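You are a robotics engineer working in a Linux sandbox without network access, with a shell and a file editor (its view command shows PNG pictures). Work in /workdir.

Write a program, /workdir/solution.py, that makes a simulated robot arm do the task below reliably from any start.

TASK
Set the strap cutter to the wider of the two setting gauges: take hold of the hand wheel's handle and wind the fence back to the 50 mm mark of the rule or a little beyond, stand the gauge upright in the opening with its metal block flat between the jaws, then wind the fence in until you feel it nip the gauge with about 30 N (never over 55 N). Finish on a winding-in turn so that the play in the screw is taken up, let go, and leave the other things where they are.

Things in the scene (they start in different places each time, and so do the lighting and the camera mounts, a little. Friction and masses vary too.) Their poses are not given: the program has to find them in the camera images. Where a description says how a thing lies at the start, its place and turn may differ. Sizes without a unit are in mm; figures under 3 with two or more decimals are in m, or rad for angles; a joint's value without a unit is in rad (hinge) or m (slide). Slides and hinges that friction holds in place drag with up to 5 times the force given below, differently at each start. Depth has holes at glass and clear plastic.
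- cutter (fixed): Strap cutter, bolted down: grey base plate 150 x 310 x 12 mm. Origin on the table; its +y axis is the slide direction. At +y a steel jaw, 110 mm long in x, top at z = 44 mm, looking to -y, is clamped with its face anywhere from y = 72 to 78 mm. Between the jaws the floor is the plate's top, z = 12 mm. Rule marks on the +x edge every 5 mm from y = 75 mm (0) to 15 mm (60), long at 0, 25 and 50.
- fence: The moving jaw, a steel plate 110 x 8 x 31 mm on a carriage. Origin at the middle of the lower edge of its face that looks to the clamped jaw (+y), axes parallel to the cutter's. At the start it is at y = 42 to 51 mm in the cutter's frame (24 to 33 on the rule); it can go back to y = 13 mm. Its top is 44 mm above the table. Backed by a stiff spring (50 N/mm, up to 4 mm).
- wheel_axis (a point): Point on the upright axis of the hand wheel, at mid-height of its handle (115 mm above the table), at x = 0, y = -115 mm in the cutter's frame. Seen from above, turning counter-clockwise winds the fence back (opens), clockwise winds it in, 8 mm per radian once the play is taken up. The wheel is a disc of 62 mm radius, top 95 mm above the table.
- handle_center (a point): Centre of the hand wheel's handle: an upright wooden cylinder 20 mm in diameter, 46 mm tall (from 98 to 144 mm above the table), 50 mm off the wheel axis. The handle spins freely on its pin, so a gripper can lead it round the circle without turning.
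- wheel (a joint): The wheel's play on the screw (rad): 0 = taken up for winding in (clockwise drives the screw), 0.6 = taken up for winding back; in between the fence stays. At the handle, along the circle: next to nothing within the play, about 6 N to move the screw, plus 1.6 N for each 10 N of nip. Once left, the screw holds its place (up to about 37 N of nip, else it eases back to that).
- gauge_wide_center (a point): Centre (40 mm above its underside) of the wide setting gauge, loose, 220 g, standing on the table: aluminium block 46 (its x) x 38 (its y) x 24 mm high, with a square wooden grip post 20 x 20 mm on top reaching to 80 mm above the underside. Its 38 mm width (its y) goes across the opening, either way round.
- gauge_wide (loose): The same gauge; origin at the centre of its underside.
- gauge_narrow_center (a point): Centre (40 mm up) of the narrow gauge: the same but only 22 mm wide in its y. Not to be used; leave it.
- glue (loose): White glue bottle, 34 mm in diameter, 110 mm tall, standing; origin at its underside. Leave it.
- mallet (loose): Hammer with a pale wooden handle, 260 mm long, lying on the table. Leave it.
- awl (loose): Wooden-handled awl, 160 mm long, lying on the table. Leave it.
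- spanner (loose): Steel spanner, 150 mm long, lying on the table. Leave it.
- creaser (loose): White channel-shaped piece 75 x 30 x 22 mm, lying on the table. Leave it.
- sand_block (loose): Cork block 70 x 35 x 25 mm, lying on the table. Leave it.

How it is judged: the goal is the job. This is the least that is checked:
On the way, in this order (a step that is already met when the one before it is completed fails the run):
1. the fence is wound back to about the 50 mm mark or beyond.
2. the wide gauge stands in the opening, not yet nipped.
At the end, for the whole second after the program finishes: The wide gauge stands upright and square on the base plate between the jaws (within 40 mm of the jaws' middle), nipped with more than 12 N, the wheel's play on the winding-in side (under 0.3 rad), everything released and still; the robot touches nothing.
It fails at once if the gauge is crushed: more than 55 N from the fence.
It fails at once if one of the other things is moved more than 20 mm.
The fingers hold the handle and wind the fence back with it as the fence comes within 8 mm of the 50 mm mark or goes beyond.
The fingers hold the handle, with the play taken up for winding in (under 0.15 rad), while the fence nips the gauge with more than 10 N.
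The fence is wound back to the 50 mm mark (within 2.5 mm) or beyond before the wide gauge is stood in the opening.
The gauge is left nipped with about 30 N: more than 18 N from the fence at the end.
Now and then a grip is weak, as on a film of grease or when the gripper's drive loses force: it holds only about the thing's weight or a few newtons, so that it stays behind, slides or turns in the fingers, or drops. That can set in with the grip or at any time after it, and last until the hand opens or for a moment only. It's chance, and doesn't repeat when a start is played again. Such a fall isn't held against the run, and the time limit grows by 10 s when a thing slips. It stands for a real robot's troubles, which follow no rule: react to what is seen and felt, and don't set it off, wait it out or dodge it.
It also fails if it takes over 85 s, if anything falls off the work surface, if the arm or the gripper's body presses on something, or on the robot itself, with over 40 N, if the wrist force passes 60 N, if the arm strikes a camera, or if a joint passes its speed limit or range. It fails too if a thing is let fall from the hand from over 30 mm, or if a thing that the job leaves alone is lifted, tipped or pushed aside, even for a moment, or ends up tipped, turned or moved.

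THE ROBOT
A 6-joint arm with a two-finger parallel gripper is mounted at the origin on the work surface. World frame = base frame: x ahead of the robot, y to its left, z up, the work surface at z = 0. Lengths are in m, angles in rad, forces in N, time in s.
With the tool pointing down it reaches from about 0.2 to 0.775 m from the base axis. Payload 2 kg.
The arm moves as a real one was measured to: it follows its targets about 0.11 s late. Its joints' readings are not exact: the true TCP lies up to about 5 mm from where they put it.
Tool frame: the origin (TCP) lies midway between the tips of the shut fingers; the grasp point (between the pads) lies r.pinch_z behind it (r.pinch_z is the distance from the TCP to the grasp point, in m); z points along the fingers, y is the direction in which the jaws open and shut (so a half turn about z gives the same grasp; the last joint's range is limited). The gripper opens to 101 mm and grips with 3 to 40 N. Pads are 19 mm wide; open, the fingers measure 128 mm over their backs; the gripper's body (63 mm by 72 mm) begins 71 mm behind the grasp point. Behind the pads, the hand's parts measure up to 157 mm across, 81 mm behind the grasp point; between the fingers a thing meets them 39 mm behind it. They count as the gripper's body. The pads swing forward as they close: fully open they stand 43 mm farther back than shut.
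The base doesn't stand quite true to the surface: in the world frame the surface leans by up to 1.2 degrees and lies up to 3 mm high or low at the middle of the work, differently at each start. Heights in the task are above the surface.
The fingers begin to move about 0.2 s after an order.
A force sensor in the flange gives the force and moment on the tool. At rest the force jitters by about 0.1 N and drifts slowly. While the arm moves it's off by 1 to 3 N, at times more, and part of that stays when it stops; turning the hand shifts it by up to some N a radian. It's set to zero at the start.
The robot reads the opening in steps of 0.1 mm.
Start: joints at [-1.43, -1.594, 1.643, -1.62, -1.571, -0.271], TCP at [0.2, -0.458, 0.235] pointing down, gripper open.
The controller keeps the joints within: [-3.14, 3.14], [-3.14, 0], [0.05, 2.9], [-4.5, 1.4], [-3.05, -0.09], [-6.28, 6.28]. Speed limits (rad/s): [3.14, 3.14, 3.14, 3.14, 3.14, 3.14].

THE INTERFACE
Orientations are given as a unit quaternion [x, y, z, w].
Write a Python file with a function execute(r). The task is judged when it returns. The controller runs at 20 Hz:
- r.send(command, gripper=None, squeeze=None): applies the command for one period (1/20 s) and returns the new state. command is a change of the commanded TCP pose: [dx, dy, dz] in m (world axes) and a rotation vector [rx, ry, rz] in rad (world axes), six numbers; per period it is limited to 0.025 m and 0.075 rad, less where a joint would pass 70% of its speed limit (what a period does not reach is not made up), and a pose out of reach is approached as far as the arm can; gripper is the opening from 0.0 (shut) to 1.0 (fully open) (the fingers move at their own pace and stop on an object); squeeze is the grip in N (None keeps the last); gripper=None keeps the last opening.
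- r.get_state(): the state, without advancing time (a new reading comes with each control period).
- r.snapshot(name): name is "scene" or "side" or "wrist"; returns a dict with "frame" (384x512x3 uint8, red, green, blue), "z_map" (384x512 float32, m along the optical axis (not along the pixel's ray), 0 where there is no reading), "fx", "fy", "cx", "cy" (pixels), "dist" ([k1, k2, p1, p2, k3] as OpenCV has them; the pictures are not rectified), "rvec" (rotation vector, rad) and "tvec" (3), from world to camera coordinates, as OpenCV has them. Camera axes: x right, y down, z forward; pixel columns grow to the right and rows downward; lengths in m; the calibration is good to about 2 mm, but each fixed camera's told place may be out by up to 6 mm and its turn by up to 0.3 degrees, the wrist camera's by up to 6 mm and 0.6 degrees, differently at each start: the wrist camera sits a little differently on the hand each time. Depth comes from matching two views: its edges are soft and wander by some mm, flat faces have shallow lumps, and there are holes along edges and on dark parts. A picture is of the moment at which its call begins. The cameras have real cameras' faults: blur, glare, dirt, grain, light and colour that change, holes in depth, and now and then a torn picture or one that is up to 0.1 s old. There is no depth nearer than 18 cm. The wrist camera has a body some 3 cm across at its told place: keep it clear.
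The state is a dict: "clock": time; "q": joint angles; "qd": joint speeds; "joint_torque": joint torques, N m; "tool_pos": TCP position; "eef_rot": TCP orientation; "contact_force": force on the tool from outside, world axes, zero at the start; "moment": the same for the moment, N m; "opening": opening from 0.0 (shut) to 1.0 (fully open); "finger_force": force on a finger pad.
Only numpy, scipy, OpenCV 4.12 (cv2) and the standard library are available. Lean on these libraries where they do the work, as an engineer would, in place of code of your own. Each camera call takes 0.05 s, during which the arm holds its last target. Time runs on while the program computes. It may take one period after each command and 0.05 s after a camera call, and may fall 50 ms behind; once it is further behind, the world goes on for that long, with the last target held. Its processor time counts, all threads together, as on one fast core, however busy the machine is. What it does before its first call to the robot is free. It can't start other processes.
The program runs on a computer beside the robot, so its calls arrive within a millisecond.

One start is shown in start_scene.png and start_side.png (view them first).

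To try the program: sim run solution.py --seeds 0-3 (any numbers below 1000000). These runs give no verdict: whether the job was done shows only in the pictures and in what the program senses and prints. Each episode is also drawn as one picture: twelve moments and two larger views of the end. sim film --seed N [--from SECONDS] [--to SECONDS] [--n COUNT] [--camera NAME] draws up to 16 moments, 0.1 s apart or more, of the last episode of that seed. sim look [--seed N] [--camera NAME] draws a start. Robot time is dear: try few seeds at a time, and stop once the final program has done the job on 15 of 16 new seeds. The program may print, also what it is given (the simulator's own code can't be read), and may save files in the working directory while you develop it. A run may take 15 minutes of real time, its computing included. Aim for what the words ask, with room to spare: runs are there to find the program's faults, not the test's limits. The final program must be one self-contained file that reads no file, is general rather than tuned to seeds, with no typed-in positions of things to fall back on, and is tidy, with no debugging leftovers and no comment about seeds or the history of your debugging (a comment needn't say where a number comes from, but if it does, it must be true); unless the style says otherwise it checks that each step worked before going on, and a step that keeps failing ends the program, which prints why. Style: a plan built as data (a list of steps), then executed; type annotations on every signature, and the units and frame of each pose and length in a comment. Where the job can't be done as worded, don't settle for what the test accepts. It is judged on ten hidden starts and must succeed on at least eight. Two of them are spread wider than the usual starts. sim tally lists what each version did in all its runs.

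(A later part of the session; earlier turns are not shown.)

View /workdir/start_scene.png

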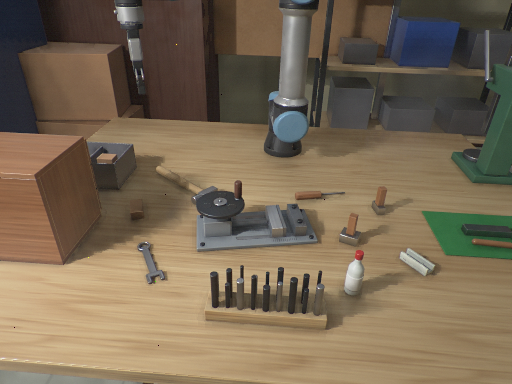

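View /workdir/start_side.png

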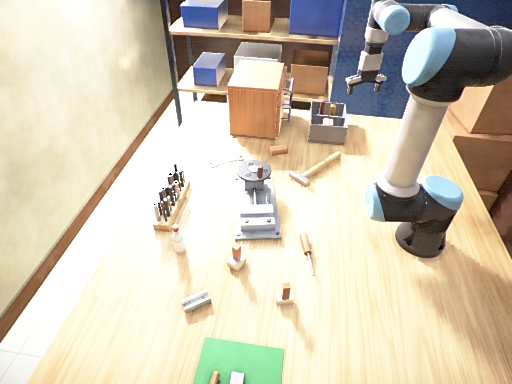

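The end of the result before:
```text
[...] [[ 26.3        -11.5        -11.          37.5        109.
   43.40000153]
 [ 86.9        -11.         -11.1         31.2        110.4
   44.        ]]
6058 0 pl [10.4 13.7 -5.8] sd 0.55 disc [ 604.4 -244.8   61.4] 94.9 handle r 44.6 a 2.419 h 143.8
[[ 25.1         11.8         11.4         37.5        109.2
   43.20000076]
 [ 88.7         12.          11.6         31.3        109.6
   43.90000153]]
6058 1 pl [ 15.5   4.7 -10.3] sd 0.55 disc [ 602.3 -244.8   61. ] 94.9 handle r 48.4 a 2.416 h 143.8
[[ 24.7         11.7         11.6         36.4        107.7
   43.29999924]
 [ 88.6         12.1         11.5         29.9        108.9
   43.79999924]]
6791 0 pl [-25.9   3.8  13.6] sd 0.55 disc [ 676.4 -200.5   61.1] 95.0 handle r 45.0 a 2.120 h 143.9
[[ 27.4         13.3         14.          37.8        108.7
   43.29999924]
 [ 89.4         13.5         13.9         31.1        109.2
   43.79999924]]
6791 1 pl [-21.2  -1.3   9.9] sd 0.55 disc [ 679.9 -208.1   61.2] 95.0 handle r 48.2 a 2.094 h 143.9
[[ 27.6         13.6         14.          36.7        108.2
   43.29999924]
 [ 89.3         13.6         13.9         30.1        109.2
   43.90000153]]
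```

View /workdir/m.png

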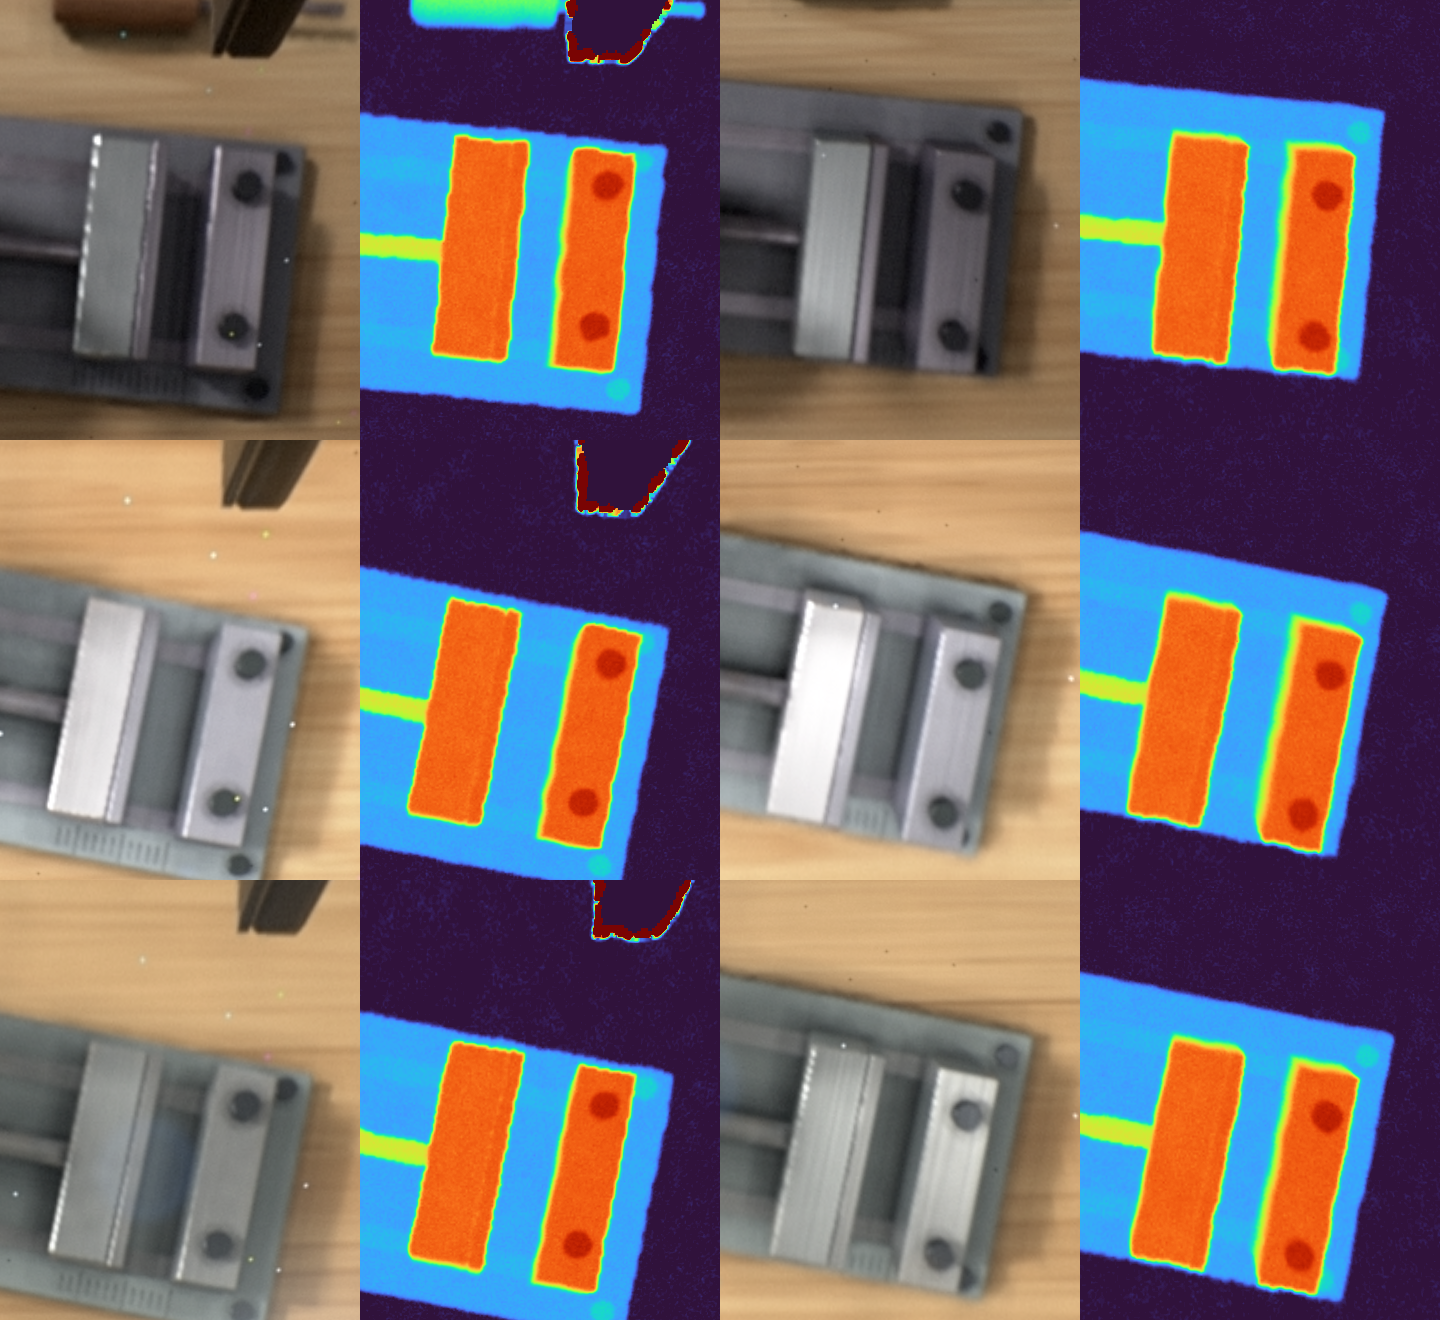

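```bash
cd /workdir; cat > solution.py <<'E'
"""Set the strap cutter to the wide gauge: wind back, stand the gauge in, wind in to a 30 N nip.

Units: m, rad, N and s throughout.
Frames:
  world   the robot's base frame.
  bench   the world frame turned about its origin so that the work surface is level.
          A "height" is measured from the surface; a "z" is the bench frame's own coordinate.
  cutter  origin on the surface, +y from the hand wheel to the clamped jaw.
  hand    origin at the TCP, z up, x along the tool's x; the fingers close along its y.
A yaw or a handle angle is counter-clockwise from the bench's +x, seen from above.
"""
from dataclasses import dataclass, field
from typing import Any, Callable, Iterator, Optional, Sequence

import cv2
import numpy as np
from scipy import ndimage
from scipy.spatial.transform import Rotation

Array = np.ndarray

# Cutter (m; y in the cutter frame, tops and floor as heights).
AXIS_Y = -0.115
WHEEL_DIAMETER, WHEEL_TOP = 0.124, 0.095
CRANK_RADIUS, HANDLE_DIAMETER, HANDLE_TOP = 0.050, 0.020, 0.144
JAW_LENGTH, JAW_TOP, JAW_BOLT_TOP, FLOOR = 0.110, 0.044, 0.050, 0.012
JAW_DEPTH, CARRIAGE_DEPTH = 0.030, 0.038  # along y; the carriage's includes the fence
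JAW_NOMINAL_Y, MARK_50_Y, FENCE_OPEN_Y = 0.075, 0.025, 0.020
LEAD = 0.008  # m of fence travel per rad of the wheel
PLAY = 0.6  # rad

# Gauges (m, in the gauge's frame, from its underside).
BLOCK_LENGTH, WIDE, NARROW, BLOCK_TOP = 0.046, 0.038, 0.022, 0.024
POST_WIDTH, POST_TOP = 0.020, 0.080

# Hand (m, m/s, rad/s, N); heights are the TCP's.
PERIOD = 0.05  # s
FULL_OPENING, APPROACH_OPENING = 0.101, 0.052
TRAVEL_SPEED, CARRY_SPEED, APPROACH_SPEED, TURN_SPEED = 0.35, 0.20, 0.15, 1.4
OVERVIEW_HEIGHT, CLEAR_HEIGHT, HANDLE_GRIP_HEIGHT = 0.200, 0.165, 0.111
POST_GRIP_HEIGHT = 0.044  # above the gauge's underside
HANDLE_SQUEEZE, POST_SQUEEZE = 40.0, 25.0

# Winding (rad/s, rad, N).
WIND_RATE, CREEP_RATE = 1.0, 0.08
CREEP_BEFORE, CREEP_AFTER = 0.35, 0.55  # span of the slow turn about the expected contact
NIP = 30.0


class StepFailed(Exception):
    """A step's check showed that it did not work."""


def require(condition: bool, reason: str) -> None:
    if not condition:
        raise StepFailed(reason)


def turned(xy: Sequence[float], yaw: float) -> Array:
    """Plane vector(s) xy turned by yaw (rad)."""
    c, s = np.cos(yaw), np.sin(yaw)
    return np.asarray(xy) @ np.array([[c, s], [-s, c]])


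def nearest(angle: float, reference: float, period: float) -> float:
    """The angle plus whole periods that is closest to the reference (all rad)."""
    return angle + period * round((reference - angle) / period)


def ramp(cruise_time: float, ease_time: float = 0.3) -> Array:
    """Share of a move done after each period: steady speed with eased ends (times in s)."""
    ease = np.hanning(round(ease_time / PERIOD) + 3)[1:-1]
    speed = np.convolve(np.ones(max(1, int(np.ceil(cruise_time / PERIOD)))), ease)
    return np.cumsum(speed) / speed.sum()


# ---------------------------------------------------------------- seeing

class View:
    """The median of some depth pictures from one place, levelled on the work surface."""

    def __init__(self, shots: Sequence[dict]) -> None:
        shot = shots[-1]
        self.matrix = np.array([[shot["fx"], 0, shot["cx"]], [0, shot["fy"], shot["cy"]], [0, 0, 1]])
        self.distortion = np.asarray(shot["dist"], float)
        to_world = Rotation.from_rotvec(np.ravel(shot["rvec"])).inv()
        self.told_place = -to_world.apply(np.ravel(shot["tvec"]))  # m, world
        self.place = self.told_place.copy()  # m; bench frame once the Arm has corrected it

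        stack = np.sort([s["z_map"] for s in shots], axis=0)
        readings = np.count_nonzero(stack, axis=0)
        depth = np.take_along_axis(stack, (len(shots) - 1 - readings // 2)[None], axis=0)[0]
        rows, columns = np.nonzero(depth)
        pixels = np.stack([columns, rows], axis=1).astype(np.float32)[:, None]
        require(len(pixels) > 5000, "the camera gives hardly any depth")
        rays = cv2.undistortPoints(pixels, self.matrix, self.distortion)[:, 0]
        cloud = np.c_[rays, np.ones(len(rays))] * depth[rows, columns, None]  # m, camera frame

        # The surface's normal (world) and the camera's height (m).
        self.normal, self.altitude = self._fit_surface(to_world.apply(cloud[::11]) + self.told_place)
        levelling = Rotation.align_vectors([[0, 0, 1]], [self.normal])[0]
        self.to_bench = (levelling * to_world).as_matrix()
        self._points = cloud @ self.to_bench.T + [0, 0, self.altitude]
        self.heights = np.full(depth.shape, np.nan, np.float32)  # m, for each pixel
        self.heights[rows, columns] = self._points[:, 2]

    def _fit_surface(self, points: Array) -> tuple[Array, float]:
        """Plane through those of the points (m, world) that lie on the work surface."""
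        x, y, z = points.T
        points = points[(abs(z) < 0.035) & (x > 0.1) & (x < 0.95) & (abs(y) < 0.55)]
        require(len(points) > 200, "the work surface is not in view")
        terms, z = np.c_[points[:, :2], np.ones(len(points))], points[:, 2]
        triples = np.random.default_rng(0).integers(len(z), size=(80, 3))
        planes = (np.linalg.pinv(terms[triples]) @ z[triples][..., None])[..., 0]
        tolerance = 0.004 * self.told_place[2]  # m; depth noise grows with distance
        above = z[::4, None] - terms[::4] @ planes.T
        plane = planes[np.argmax((abs(above) < tolerance).sum(0) - (above < -3 * tolerance).sum(0))]
        for _ in range(3):
            on = abs(z - terms @ plane) < tolerance
            plane = np.linalg.lstsq(terms[on], z[on], rcond=None)[0]
        normal = np.array([-plane[0], -plane[1], 1.0])
        normal /= np.linalg.norm(normal)
        return normal, float(normal @ (self.told_place - [0, 0, plane[2]]))

    def surface_z(self) -> float:
        """The z of the work surface (m, bench)."""
        return float(self.place[2] - self.altitude)

    def points(self) -> Array:
        """Everything seen, as rows of bench x, bench y and height (m)."""
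        return self._points + [*self.place[:2], 0]

    def section(self, corner: Array, cells: int, cell: float, top: float, band: float) -> Array:
        """Square map of the level at height top: +1 solid within band of it, -1 empty, 0 hidden.

        Columns run along bench x and rows along bench y from corner; lengths in m.
        """
        origin = [*(corner - self.place[:2]), top - band / 2 - self.altitude]
        to_camera = self.to_bench.T @ np.column_stack([[cell, 0, 0], [0, cell, 0], origin])
        maps = cv2.initUndistortRectifyMap(self.matrix, self.distortion, np.linalg.inv(to_camera),
                                           np.eye(3), (cells, cells), cv2.CV_32FC1)
        seen = cv2.remap(self.heights, *maps, cv2.INTER_NEAREST, borderValue=np.nan)
        return (abs(seen - top) <= band).astype(np.float32) - (seen < top - band)


@dataclass(frozen=True)
class Face:
    """A level top face with a drop all round it (m, in the frame of the thing it belongs to)."""
    top: float  # height
    length: float  # along x; the diameter if there is no width
    width: Optional[float] = None  # along y
    y: float = 0.0  # of its centre

    def extent(self) -> float:
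        """Distance (m) from the thing's origin to the face's farthest point."""
        if self.width is None:
            return abs(self.y) + self.length / 2
        return float(np.hypot(self.length / 2, abs(self.y) + self.width / 2))

    def template(self, grid: Array, cell: float, rim: float) -> Array:
        """Weights at the grid's points (m): positive on the face, negative on a rim round it."""
        x, y = grid[..., 0], grid[..., 1] - self.y
        if self.width is None:
            outside = np.hypot(x, y) - self.length / 2
        else:
            outside = np.maximum(abs(x) - self.length / 2, abs(y) - self.width / 2)
        weights = -np.clip(outside / (2 * cell), -1, 1) * (outside < rim)
        return (weights / abs(weights).sum()).astype(np.float32)


@dataclass(frozen=True)
class Match:
    xy: Array  # m, bench
    yaw: float  # rad, bench
    score: float  # 1 for a perfect fit


def find_all(views: Sequence[View], faces: Sequence[Face], around: Array, radius: float, cell: float,
             yaws: Sequence[float] = (0.0,), band: float = 0.007) -> Iterator[Match]:
    """Poses within radius of around (m, bench) at which the faces fit the views, best first."""
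    rim = max(0.005, 4 * cell)
    half = int((max(face.extent() for face in faces) + rim) / cell) + 1
    reach = int(radius / cell)
    ticks = np.arange(-half, half + 1) * cell
    grid = np.stack(np.meshgrid(ticks, ticks), axis=-1)
    corner, cells = around - (half + reach) * cell, 2 * (half + reach) + 1
    sections = [np.mean([view.section(corner, cells, cell, face.top, band) for view in views], axis=0)
                for face in faces]
    scores = np.array([
        np.mean([cv2.matchTemplate(section, face.template(turned(grid, -yaw), cell, rim), cv2.TM_CCORR)
                 for face, section in zip(faces, sections)], axis=0)
        for yaw in yaws])
    best = scores.max(axis=0)
    peaks = np.argwhere(best == ndimage.maximum_filter(best, size=2 * half + 1))
    for row, column in peaks[np.argsort(-best[tuple(peaks.T)])]:
        yield Match(around + (np.array([column, row]) - reach) * cell,
                    float(yaws[scores[:, row, column].argmax()]), float(best[row, column]))


def find(name: str, views: Sequence[View], faces: Sequence[Face], around: Array, radius: float, cell: float,
         yaws: Sequence[float] = (0.0,), band: float = 0.007) -> Match:
    """The best pose of find_all, which has to be a fair fit."""
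    match = next(find_all(views, faces, around, radius, cell, yaws, band))
    require(match.score > 0.2, f"the {name} is not to be seen")
    return match


@dataclass(frozen=True)
class Cutter:
    axis: Array  # m, bench xy of the wheel's axis
    yaw: float  # rad, bench
    surface_z: float  # m, bench
    handle_angle: float = np.nan  # rad, bench
    fence_y: float = np.nan  # m, cutter frame
    jaw_y: float = np.nan  # m, cutter frame

    def to_bench(self, x: float, y: float) -> Array:
        """Bench xy of a point of the cutter frame (m)."""
        return self.axis + turned([x, y - AXIS_Y], self.yaw)

    def from_bench(self, xy: Array) -> Array:
        """Cutter-frame xy of bench point(s) (m)."""
        return turned(xy - self.axis, -self.yaw) + [0, AXIS_Y]

    def opening_middle(self) -> Array:
        """Bench xy (m) of the point midway between the jaws."""
        return self.to_bench(0.0, (self.fence_y + self.jaw_y) / 2)


WHEEL = Face(WHEEL_TOP, WHEEL_DIAMETER)
WORK_MIDDLE, WORK_RADIUS = np.array([0.5, 0.0]), 0.48  # m, bench: the area searched


def spot_cutter(views: Sequence[View]) -> Cutter:
    """The cutter's rough pose, from the fixed cameras."""
    wheel = find("hand wheel", views, [WHEEL], WORK_MIDDLE, WORK_RADIUS, 0.004, band=0.012)
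    jaws = [Face(JAW_TOP, JAW_LENGTH, JAW_DEPTH, JAW_NOMINAL_Y + JAW_DEPTH / 2 - AXIS_Y),
            Face(JAW_TOP, JAW_LENGTH, CARRIAGE_DEPTH, 0.046 - CARRIAGE_DEPTH / 2 - AXIS_Y)]
    body = find("cutter", views, jaws, wheel.xy, 0.005, 0.004, np.radians(np.arange(-180, 180, 3)), 0.012)
    return Cutter(wheel.xy, body.yaw, float(np.mean([view.surface_z() for view in views])))


def measure_cutter(view: View, rough: Cutter) -> Cutter:
    """The cutter's pose, handle, fence and jaw, from a wrist view of the whole of it."""
    axis = find("hand wheel", [view], [WHEEL], rough.axis, 0.030, 0.0005).xy
    jaw = find("clamped jaw", [view], [Face(JAW_TOP, JAW_LENGTH, JAW_DEPTH)],
               axis + turned([0, JAW_NOMINAL_Y + JAW_DEPTH / 2 - AXIS_Y], rough.yaw), 0.020, 0.0005,
               rough.yaw + np.radians([-4, -2, 0, 2, 4]))
    along = jaw.xy - axis
    body = Cutter(axis, float(np.arctan2(-along[0], along[1])), view.surface_z())
    carriage = find("fence", [view], [Face(JAW_TOP, JAW_LENGTH, CARRIAGE_DEPTH)],
                    body.to_bench(0.0, 0.032 - CARRIAGE_DEPTH / 2), 0.026, 0.0005, [body.yaw])
    crank = find("handle", [view], [Face(HANDLE_TOP, HANDLE_DIAMETER)], axis, 0.060, 0.0005, band=0.012).xy - axis
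    require(abs(np.linalg.norm(crank) - CRANK_RADIUS) < 0.005, "the handle is not seen on its circle")
    return Cutter(axis, body.yaw, body.surface_z, float(np.arctan2(crank[1], crank[0])),
                  body.from_bench(carriage.xy)[1] + CARRIAGE_DEPTH / 2, body.from_bench(jaw.xy)[1] - JAW_DEPTH / 2)


def spot_gauges(views: Sequence[View]) -> list[Array]:
    """Bench xy (m) of what may be gauges within reach, the most like the wide one first."""
    faces = [Face(POST_TOP - 0.008, 1.1 * POST_WIDTH), Face(BLOCK_TOP, BLOCK_LENGTH)]
    matches = find_all(views, faces, WORK_MIDDLE, WORK_RADIUS, 0.003, band=0.012)
    return [m.xy for m in matches if m.score > 0.42 and 0.2 < np.linalg.norm(m.xy) < 0.775][:4]


def measure_gauge(view: View, around: Array, base: float) -> Optional[Match]:
    """The wide gauge, if it stands upright near around (m, bench) with its underside at height base."""
    post_face = Face(base + POST_TOP, POST_WIDTH, POST_WIDTH)
    post = next(find_all([view], [post_face], around, 0.045, 0.001, np.radians(np.arange(0, 90, 10))))
    if post.score < 0.6:
        return None
    wide_faces, narrow_faces = ([post_face, Face(base + BLOCK_TOP, BLOCK_LENGTH, w)] for w in (WIDE, NARROW))
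    wide, narrow = (next(find_all([view], faces, post.xy, 0.004, 0.001, np.radians(np.arange(0, 180, 5))))
                    for faces in (wide_faces, narrow_faces))
    if wide.score < max(narrow.score, 0.5):
        return None
    return next(find_all([view], wide_faces, wide.xy, 0.002, 0.0005, wide.yaw + np.radians(np.arange(-5, 6))))


# ---------------------------------------------------------------- moving

class Arm:
    """Moves the hand in the bench frame, pointing square at the surface, and takes pictures."""

    def __init__(self, robot: Any) -> None:
        self.robot = robot
        self.state = robot.get_state()
        self.bench_to_world = Rotation.identity()
        self.camera_error = np.zeros(2)  # m, hand frame: the wrist camera's true less its told place
        self._adopt_reading()
        self.position = self._sent_position.copy()  # m, bench: the TCP's target
        self.yaw = float(self._sent_rotation.as_euler("ZYX")[0])  # rad, bench: the hand's target

    def _adopt_reading(self) -> None:
        """Take the pose read (world) for the commanded one; true when at rest and touching nothing."""
        self._sent_position = np.array(self.state["tool_pos"], float)
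        self._sent_rotation = Rotation.from_quat(self.state["eef_rot"])

    def level(self, views: Sequence[View]) -> None:
        """Set the bench frame from the mean of the views' surface normals."""
        normal = np.mean([view.normal for view in views], axis=0)
        self.bench_to_world = Rotation.align_vectors([normal], [[0, 0, 1]])[0]
        self.position = self.to_bench(self._sent_position)
        for view in views:
            view.place = self.to_bench(view.told_place)

    def to_bench(self, vector: Array) -> Array:
        return self.bench_to_world.apply(vector, inverse=True)

    def tcp(self) -> Array:
        """The TCP as read (m, bench)."""
        return self.to_bench(self.state["tool_pos"])

    def force(self) -> Array:
        """The force on the tool (N, bench), with the sensor's offset."""
        return self.to_bench(self.state["contact_force"])

    def opening(self) -> float:
        """The distance between the pads (m)."""
        return self.state["opening"] * FULL_OPENING

    def step(self, position: Array, yaw: float) -> None:
        """Aim for a nearby pose (m, rad, bench) for one period."""
        rotation = self.bench_to_world * Rotation.from_euler("ZX", [yaw, np.pi]) if False else \
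            self.bench_to_world * Rotation.from_euler("ZYX", [yaw, 0, np.pi])
        target = self.bench_to_world.apply(position)
        turn = (rotation * self._sent_rotation.inv()).as_rotvec()
        self.state = self.robot.send([*(target - self._sent_position), *turn])
        self._sent_position, self._sent_rotation = target, rotation
        self.position, self.yaw = np.array(position, float), yaw

    def rest(self, duration: float) -> Array:
        """Hold still for duration (s); returns the mean force at the end of it (N, bench)."""
        forces = []
        for _ in range(round(duration / PERIOD)):
            self.step(self.position, self.yaw)
            forces.append(self.force())
        return np.mean(forces[-3:], axis=0)

    def move(self, xy: Array, z: float, yaw: float, speed: float = TRAVEL_SPEED,
             until: Callable[[], bool] = lambda: False) -> bool:
        """Go straight to a pose (m, rad, bench) at speed (m/s); returns whether until cut it short."""
        start, start_yaw = self.position, self.yaw
        shift, turn = np.array([*xy, z]) - start, yaw - start_yaw
        for share in ramp(max(np.linalg.norm(shift) / speed, abs(turn) / TURN_SPEED)):
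            self.step(start + share * shift, start_yaw + share * turn)
            if until():
                return True
        return False

    def move_z(self, z: float, speed: float = APPROACH_SPEED, until: Callable[[], bool] = lambda: False) -> bool:
        """Go straight up or down to z (m, bench), as move does."""
        return self.move(self.position[:2], z, self.yaw, speed, until)

    def order_fingers(self, opening: float, squeeze: Optional[float] = None) -> None:
        """Start the fingers towards an opening (m), with a grip of squeeze (N)."""
        self.state = self.robot.send(np.zeros(6), gripper=opening / FULL_OPENING, squeeze=squeeze)

    def grip(self, width: float, squeeze: float) -> bool:
        """Close the fingers with squeeze (N); returns whether they hold something of that width (m)."""
        self.order_fingers(0.0, squeeze)
        self.rest(0.3)
        openings = []
        while len(openings) < 40 and (len(openings) < 4 or np.ptp(openings[-4:]) > 0.00025):
            self.rest(PERIOD)
            openings.append(self.opening())
        return abs(self.opening() - width) < 0.003

    def release(self) -> None:
        self.order_fingers(APPROACH_OPENING)
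        for _ in range(40):
            if self.opening() > APPROACH_OPENING - 0.004:
                return
            self.rest(PERIOD)
        raise StepFailed("the fingers do not open")

    def look(self, camera: str) -> View:
        """A view in the bench frame; the hand must be touching nothing fixed."""
        if camera == "wrist":
            self.rest(0.3)
            self._adopt_reading()
        view = View([self.robot.snapshot(camera) for _ in range(3)])
        view.place = self.to_bench(view.told_place)
        if camera == "wrist":
            view.place[:2] += turned(self.camera_error, self.yaw)
        return view
E
python3 - <<'E'
s=open('/workdir/solution.py').read()
s=s.replace('''self.bench_to_world * Rotation.from_euler("ZX", [yaw, np.pi]) if False else \\
            ''','')
open('/workdir/solution.py','w').write(s)
E
cat > t1.py <<'E'
from solution import *
import solution as S,pickle,glob,time
np.set_printoptions(suppress=True,precision=4,linewidth=160)
fa=S.find_all
def f2(*a,**k):
    l=list(fa(*a,**k));print('     ',[(m.xy.round(3).tolist(),round(m.score,2)) for m in l[:6]] if a[3]>.1 else (l[0].xy,round(l[0].yaw,3),round(l[0].score,2)));return iter(l)
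S.find_all=f2
for f in sorted(glob.glob('data/p1*')):
    D=pickle.load(open(f,'rb'));t=time.process_time()
    vs=[View([D[k]]) for k in('scene','side')]
    def lev(vs):
        L=Rotation.align_vectors([np.mean([v.normal for v in vs],0)],[[0,0,1]])[0]
        for v in vs:v.place=L.apply(v.told_place,inverse=True)
        print([v.normal[:2] for v in vs],[round(v.surface_z(),4) for v in vs]);return L
    lev(vs);c=spot_cutter(vs);print(f,c);g=spot_gauges(vs);print('t',time.process_time()-t)
    ws=[View(w[1]) for w in D['w']];L=lev(ws[:2])
    for v in ws[:2]:
        t=time.process_time();print(measure_cutter(v,c),time.process_time()-t)
    ws[2].place=L.apply(ws[2].told_place,inverse=True)
    for xy in g[:2]:t=time.process_time();print('G',measure_gauge(ws[2],xy,0),time.process_time()-t)
E
python3 t1.py
```

```text
[array([ 0.0024, -0.0153]), array([-0.0001, -0.0207])] [-0.0001, 0.0014]
      [([0.444, -0.068], 0.84), ([0.02, 0.0], 0.14), ([0.828, 0.032], 0.01), ([0.832, -0.076], -0.05), ([0.684, -0.48], -0.06), ([0.908, 0.46], -0.07)]
      (array([ 0.448, -0.064]), -0.105, 0.88)
data/p1_4412.pkl Cutter(axis=array([ 0.444, -0.068]), yaw=-0.10471975511965978, surface_z=0.000618796305183078, handle_angle=nan, fence_y=nan, jaw_y=nan)
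      [([0.338, 0.345], 0.66), ([0.32, 0.066], 0.66), ([0.641, 0.327], 0.63), ([0.53, -0.348], 0.63), ([0.338, -0.462], 0.61), ([0.539, 0.291], 0.6)]
t 0.7290607899999999
[array([ 0.0077, -0.0177]), array([ 0.009 , -0.0205])] [-0.0019, -0.0023]
      (array([ 0.448 , -0.0645]), 0.0, 0.91)
      (array([0.4684, 0.1389]), -0.105, 0.97)
      (array([0.4628, 0.0819]), -0.1, 0.97)
      (array([ 0.452, -0.014]), 0.0, 0.91)
Cutter(axis=array([ 0.448 , -0.0645]), yaw=-0.10010987626418608, surface_z=-0.001919430092682639, handle_angle=1.491753432616304, fence_y=np.float64(0.05110475609579901), jaw_y=np.float64(0.07440038243973462)) 0.18972793700000024
      (array([ 0.442, -0.061]), 0.0, 0.87)
      (array([0.4619, 0.1424]), -0.105, 0.96)
      (array([0.456 , 0.0849]), -0.098, 0.98)
      (array([ 0.444 , -0.0105]), 0.0, 0.86)
Cutter(axis=array([ 0.442, -0.061]), yaw=-0.09767535406526642, surface_z=-0.002286308411162674, handle_angle=1.5312130528577999, fence_y=np.float64(0.05055810092251581), jaw_y=np.float64(0.07435101665159363)) 0.18667353199999992
      (array([0.331, 0.348]), 1.222, 0.82)
      (array([0.331, 0.348]), 2.793, 0.65)
      (array([0.333, 0.347]), 0.436, 0.51)
      (array([0.331, 0.348]), 2.793, 0.63)
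G Match(xy=array([0.331, 0.348]), yaw=2.792526803190927, score=0.6327654123306274) 0.12263155700000006
      (array([0.312, 0.097]), 0.0, 0.19)
G None 0.005668546999999968
[array([0.0148, 0.0024]), array([ 0.0148, -0.    ])] [0.0162, 0.0072]
      [([0.556, -0.212], 0.87), ([0.02, 0.0], 0.12), ([0.824, 0.032], 0.02), ([0.956, -0.48], -0.05), ([0.68, -0.48], -0.06), ([0.924, 0.468], -0.07)]
      (array([ 0.556, -0.208]), -0.209, 0.83)
data/p1_5621.pkl Cutter(axis=array([ 0.556, -0.212]), yaw=-0.20943951023931956, surface_z=0.011653780538236236, handle_angle=nan, fence_y=nan, jaw_y=nan)
      [([0.38, 0.006], 0.64), ([0.485, -0.351], 0.63), ([0.347, -0.444], 0.63), ([0.554, 0.258], 0.61), ([0.341, 0.291], 0.6), ([0.716, 0.306], 0.59)]
t 0.7989185559999998
[array([ 0.0213, -0.002 ]), array([0.016 , 0.0033])] [0.0056, 0.0053]
      (array([ 0.556, -0.208]), 0.0, 0.88)
      (array([ 0.5956, -0.006 ]), -0.209, 0.97)
      (array([ 0.5836, -0.0694]), -0.194, 0.97)
      (array([ 0.5355, -0.163 ]), 0.0, 0.85)
Cutter(axis=array([ 0.556, -0.208]), yaw=-0.1936700472422373, surface_z=0.005612364364024736, handle_angle=1.9982606398101213, fence_y=np.float64(0.045334343379195396), jaw_y=np.float64(0.07586908314447183)) 0.2554733690000006
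      (array([ 0.5555, -0.2065]), 0.0, 0.9)
      (array([ 0.5946, -0.004 ]), -0.209, 0.96)
      (array([ 0.5818, -0.0673]), -0.191, 0.98)
      (array([ 0.533, -0.161]), 0.0, 0.93)
Cutter(axis=array([ 0.5555, -0.2065]), yaw=-0.1908247476000052, surface_z=0.005347145377241624, handle_angle=2.030038677948891, fence_y=np.float64(0.04563428736569272), jaw_y=np.float64(0.07626433951674305)) 0.0664689049999998
      (array([0.415, 0.042]), 0.0, 0.18)
G None 0.005459938999999636
      (array([ 0.44 , -0.396]), 0.0, 0.0)
G None 0.06198861900000008
[array([-0.0036, -0.0191]), array([-0.0072, -0.016 ])] [-0.0071, -0.008]
      [([0.596, -0.124], 0.83), ([0.02, 0.008], 0.16), ([0.828, 0.036], 0.0), ([0.572, -0.48], -0.01), ([0.676, -0.48], -0.02), ([0.944, 0.432], -0.06)]
      (array([ 0.592, -0.124]), -0.209, 0.88)
data/p1_6000.pkl Cutter(axis=array([ 0.596, -0.124]), yaw=-0.20943951023931956, surface_z=-0.0075514615640773775, handle_angle=nan, fence_y=nan, jaw_y=nan)
      [([0.524, 0.237], 0.66), ([0.41, -0.39], 0.65), ([0.371, 0.054], 0.63), ([0.368, 0.366], 0.61), ([0.683, 0.336], 0.6), ([0.545, -0.369], 0.6)]
t 0.7123765540000004
[array([ 0.0034, -0.0107]), array([ 0.0045, -0.0212])] [-0.0014, -0.0016]
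      (array([ 0.584 , -0.1275]), 0.0, 0.92)
      (array([0.6241, 0.072 ]), -0.209, 0.97)
      (array([0.6122, 0.0115]), -0.198, 0.98)
      (array([ 0.5545, -0.087 ]), 0.0, 0.73)
Cutter(axis=array([ 0.584 , -0.1275]), yaw=-0.19844518902943767, surface_z=-0.0014032761025974394, handle_angle=2.200326288794022, fence_y=np.float64(0.045826488684709565), jaw_y=np.float64(0.07351437295830227)) 0.2045736119999999
      (array([ 0.5955, -0.1265]), 0.0, 0.92)
      (array([0.6351, 0.073 ]), -0.209, 0.94)
      (array([0.6224, 0.013 ]), -0.196, 0.99)
      (array([ 0.5645, -0.086 ]), 0.0, 0.89)
Cutter(axis=array([ 0.5955, -0.1265]), yaw=-0.19603541459914803, surface_z=-0.0016098894607428638, handle_angle=2.2241010430674772, fence_y=np.float64(0.04612141565404149), jaw_y=np.float64(0.07341639094230656)) 0.19519315100000068
      (array([0.518, 0.237]), 0.0, 0.94)
      (array([0.518, 0.237]), 0.087, 0.56)
      (array([0.517, 0.237]), 0.0, 0.74)
G None 0.10448860899999968
      (array([ 0.365, -0.435]), 0.0, 0.0)
G None 0.0745337630000007
[array([-0.0212, -0.0038]), array([-0.0202, -0.0008])] [-0.0169, -0.0091]
      [([0.604, -0.248], 0.68), ([0.02, 0.008], 0.15), ([0.824, 0.032], 0.06), ([0.56, -0.48], -0.04), ([0.68, -0.48], -0.05), ([0.908, 0.456], -0.06)]
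      (array([ 0.608, -0.244]), 0.209, 0.83)
data/p1_6058.pkl Cutter(axis=array([ 0.604, -0.248]), yaw=0.20943951023931956, surface_z=-0.013004424886521648, handle_angle=nan, fence_y=nan, jaw_y=nan)
      [([0.383, 0.066], 0.64), ([0.437, -0.375], 0.62), ([0.695, 0.369], 0.61), ([0.284, -0.414], 0.6), ([0.395, -0.219], 0.58), ([0.338, -0.336], 0.57)]
t 0.7146926850000002
[array([-0.0105, -0.0137]), array([-0.0154, -0.0047])] [-0.0081, -0.0084]
      (array([ 0.605, -0.247]), 0.0, 0.93)
      (array([ 0.5629, -0.0455]), 0.209, 0.94)
      (array([ 0.5763, -0.1082]), 0.206, 0.98)
      (array([ 0.569 , -0.2135]), 0.0, 0.74)
Cutter(axis=array([ 0.605, -0.247]), yaw=0.20605403087246113, surface_z=-0.008136102887674246, handle_angle=2.392150210512945, fence_y=np.float64(0.04572591682533608), jaw_y=np.float64(0.07587537157145152)) 0.18165389600000026
      (array([ 0.604 , -0.2445]), 0.0, 0.91)
      (array([ 0.5619, -0.0425]), 0.209, 0.99)
      (array([ 0.5749, -0.1057]), 0.206, 0.97)
      (array([ 0.565, -0.212]), 0.0, 0.91)
Cutter(axis=array([ 0.604 , -0.2445]), yaw=0.20555830922850185, surface_z=-0.008402457011234044, handle_angle=2.44685437739309, fence_y=np.float64(0.04582812815068582), jaw_y=np.float64(0.07636481986480559)) 0.14850844299999988
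      (array([0.416, 0.08 ]), 0.0, 0.19)
G None 0.0065564660000001496
      (array([ 0.392, -0.42 ]), 0.0, 0.0)
G None 0.06254424499999978
[array([ 0.0163, -0.0021]), array([0.019 , 0.0024])] [0.0045, 0.0021]
      [([0.676, -0.212], 0.85), ([0.02, 0.0], 0.12), ([0.824, 0.032], 0.03), ([0.832, -0.076], -0.0), ([0.92, 0.448], -0.06), ([0.688, -0.48], -0.09)]
      (array([ 0.672, -0.208]), 0.209, 0.8)
data/p1_6791.pkl Cutter(axis=array([ 0.676, -0.212]), yaw=0.20943951023931956, surface_z=0.0033028498740437784, handle_angle=nan, fence_y=nan, jaw_y=nan)
      [([0.329, 0.027], 0.66), ([0.512, -0.354], 0.64), ([0.353, -0.435], 0.63), ([0.449, 0.276], 0.63), ([0.401, -0.213], 0.61), ([0.713, 0.303], 0.61)]
t 0.8413776129999997
[array([ 0.0258, -0.0038]), array([0.0212, 0.0014])] [0.0115, 0.0114]
      (array([ 0.6735, -0.2025]), 0.0, 0.91)
      (array([ 0.6249, -0.002 ]), 0.244, 0.95)
      (array([ 0.6398, -0.0626]), 0.238, 0.98)
      (array([ 0.6475, -0.1605]), 0.0, 0.81)
Cutter(axis=array([ 0.6735, -0.2025]), yaw=0.23788738560536177, surface_z=0.011524389941775681, handle_angle=2.125103822996448, fence_y=np.float64(0.04788826382555231), jaw_y=np.float64(0.07633095443828031)) 0.21703095400000016
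      (array([ 0.6785, -0.209 ]), 0.0, 0.91)
      (array([ 0.6299, -0.008 ]), 0.244, 0.98)
      (array([ 0.6444, -0.0686]), 0.237, 0.98)
      (array([ 0.65  , -0.1665]), 0.0, 0.89)
Cutter(axis=array([ 0.6785, -0.209 ]), yaw=0.2373176786817567, surface_z=0.011376949194787767, handle_angle=2.1615089508083942, fence_y=np.float64(0.04849193852906997), jaw_y=np.float64(0.07681690699157584)) 0.15821776299999968
      (array([0.354, 0.063]), 0.0, 0.18)
G None 0.0049604960000007026
      (array([ 0.467, -0.399]), 0.0, 0.0)
G None 0.06355453000000111
```

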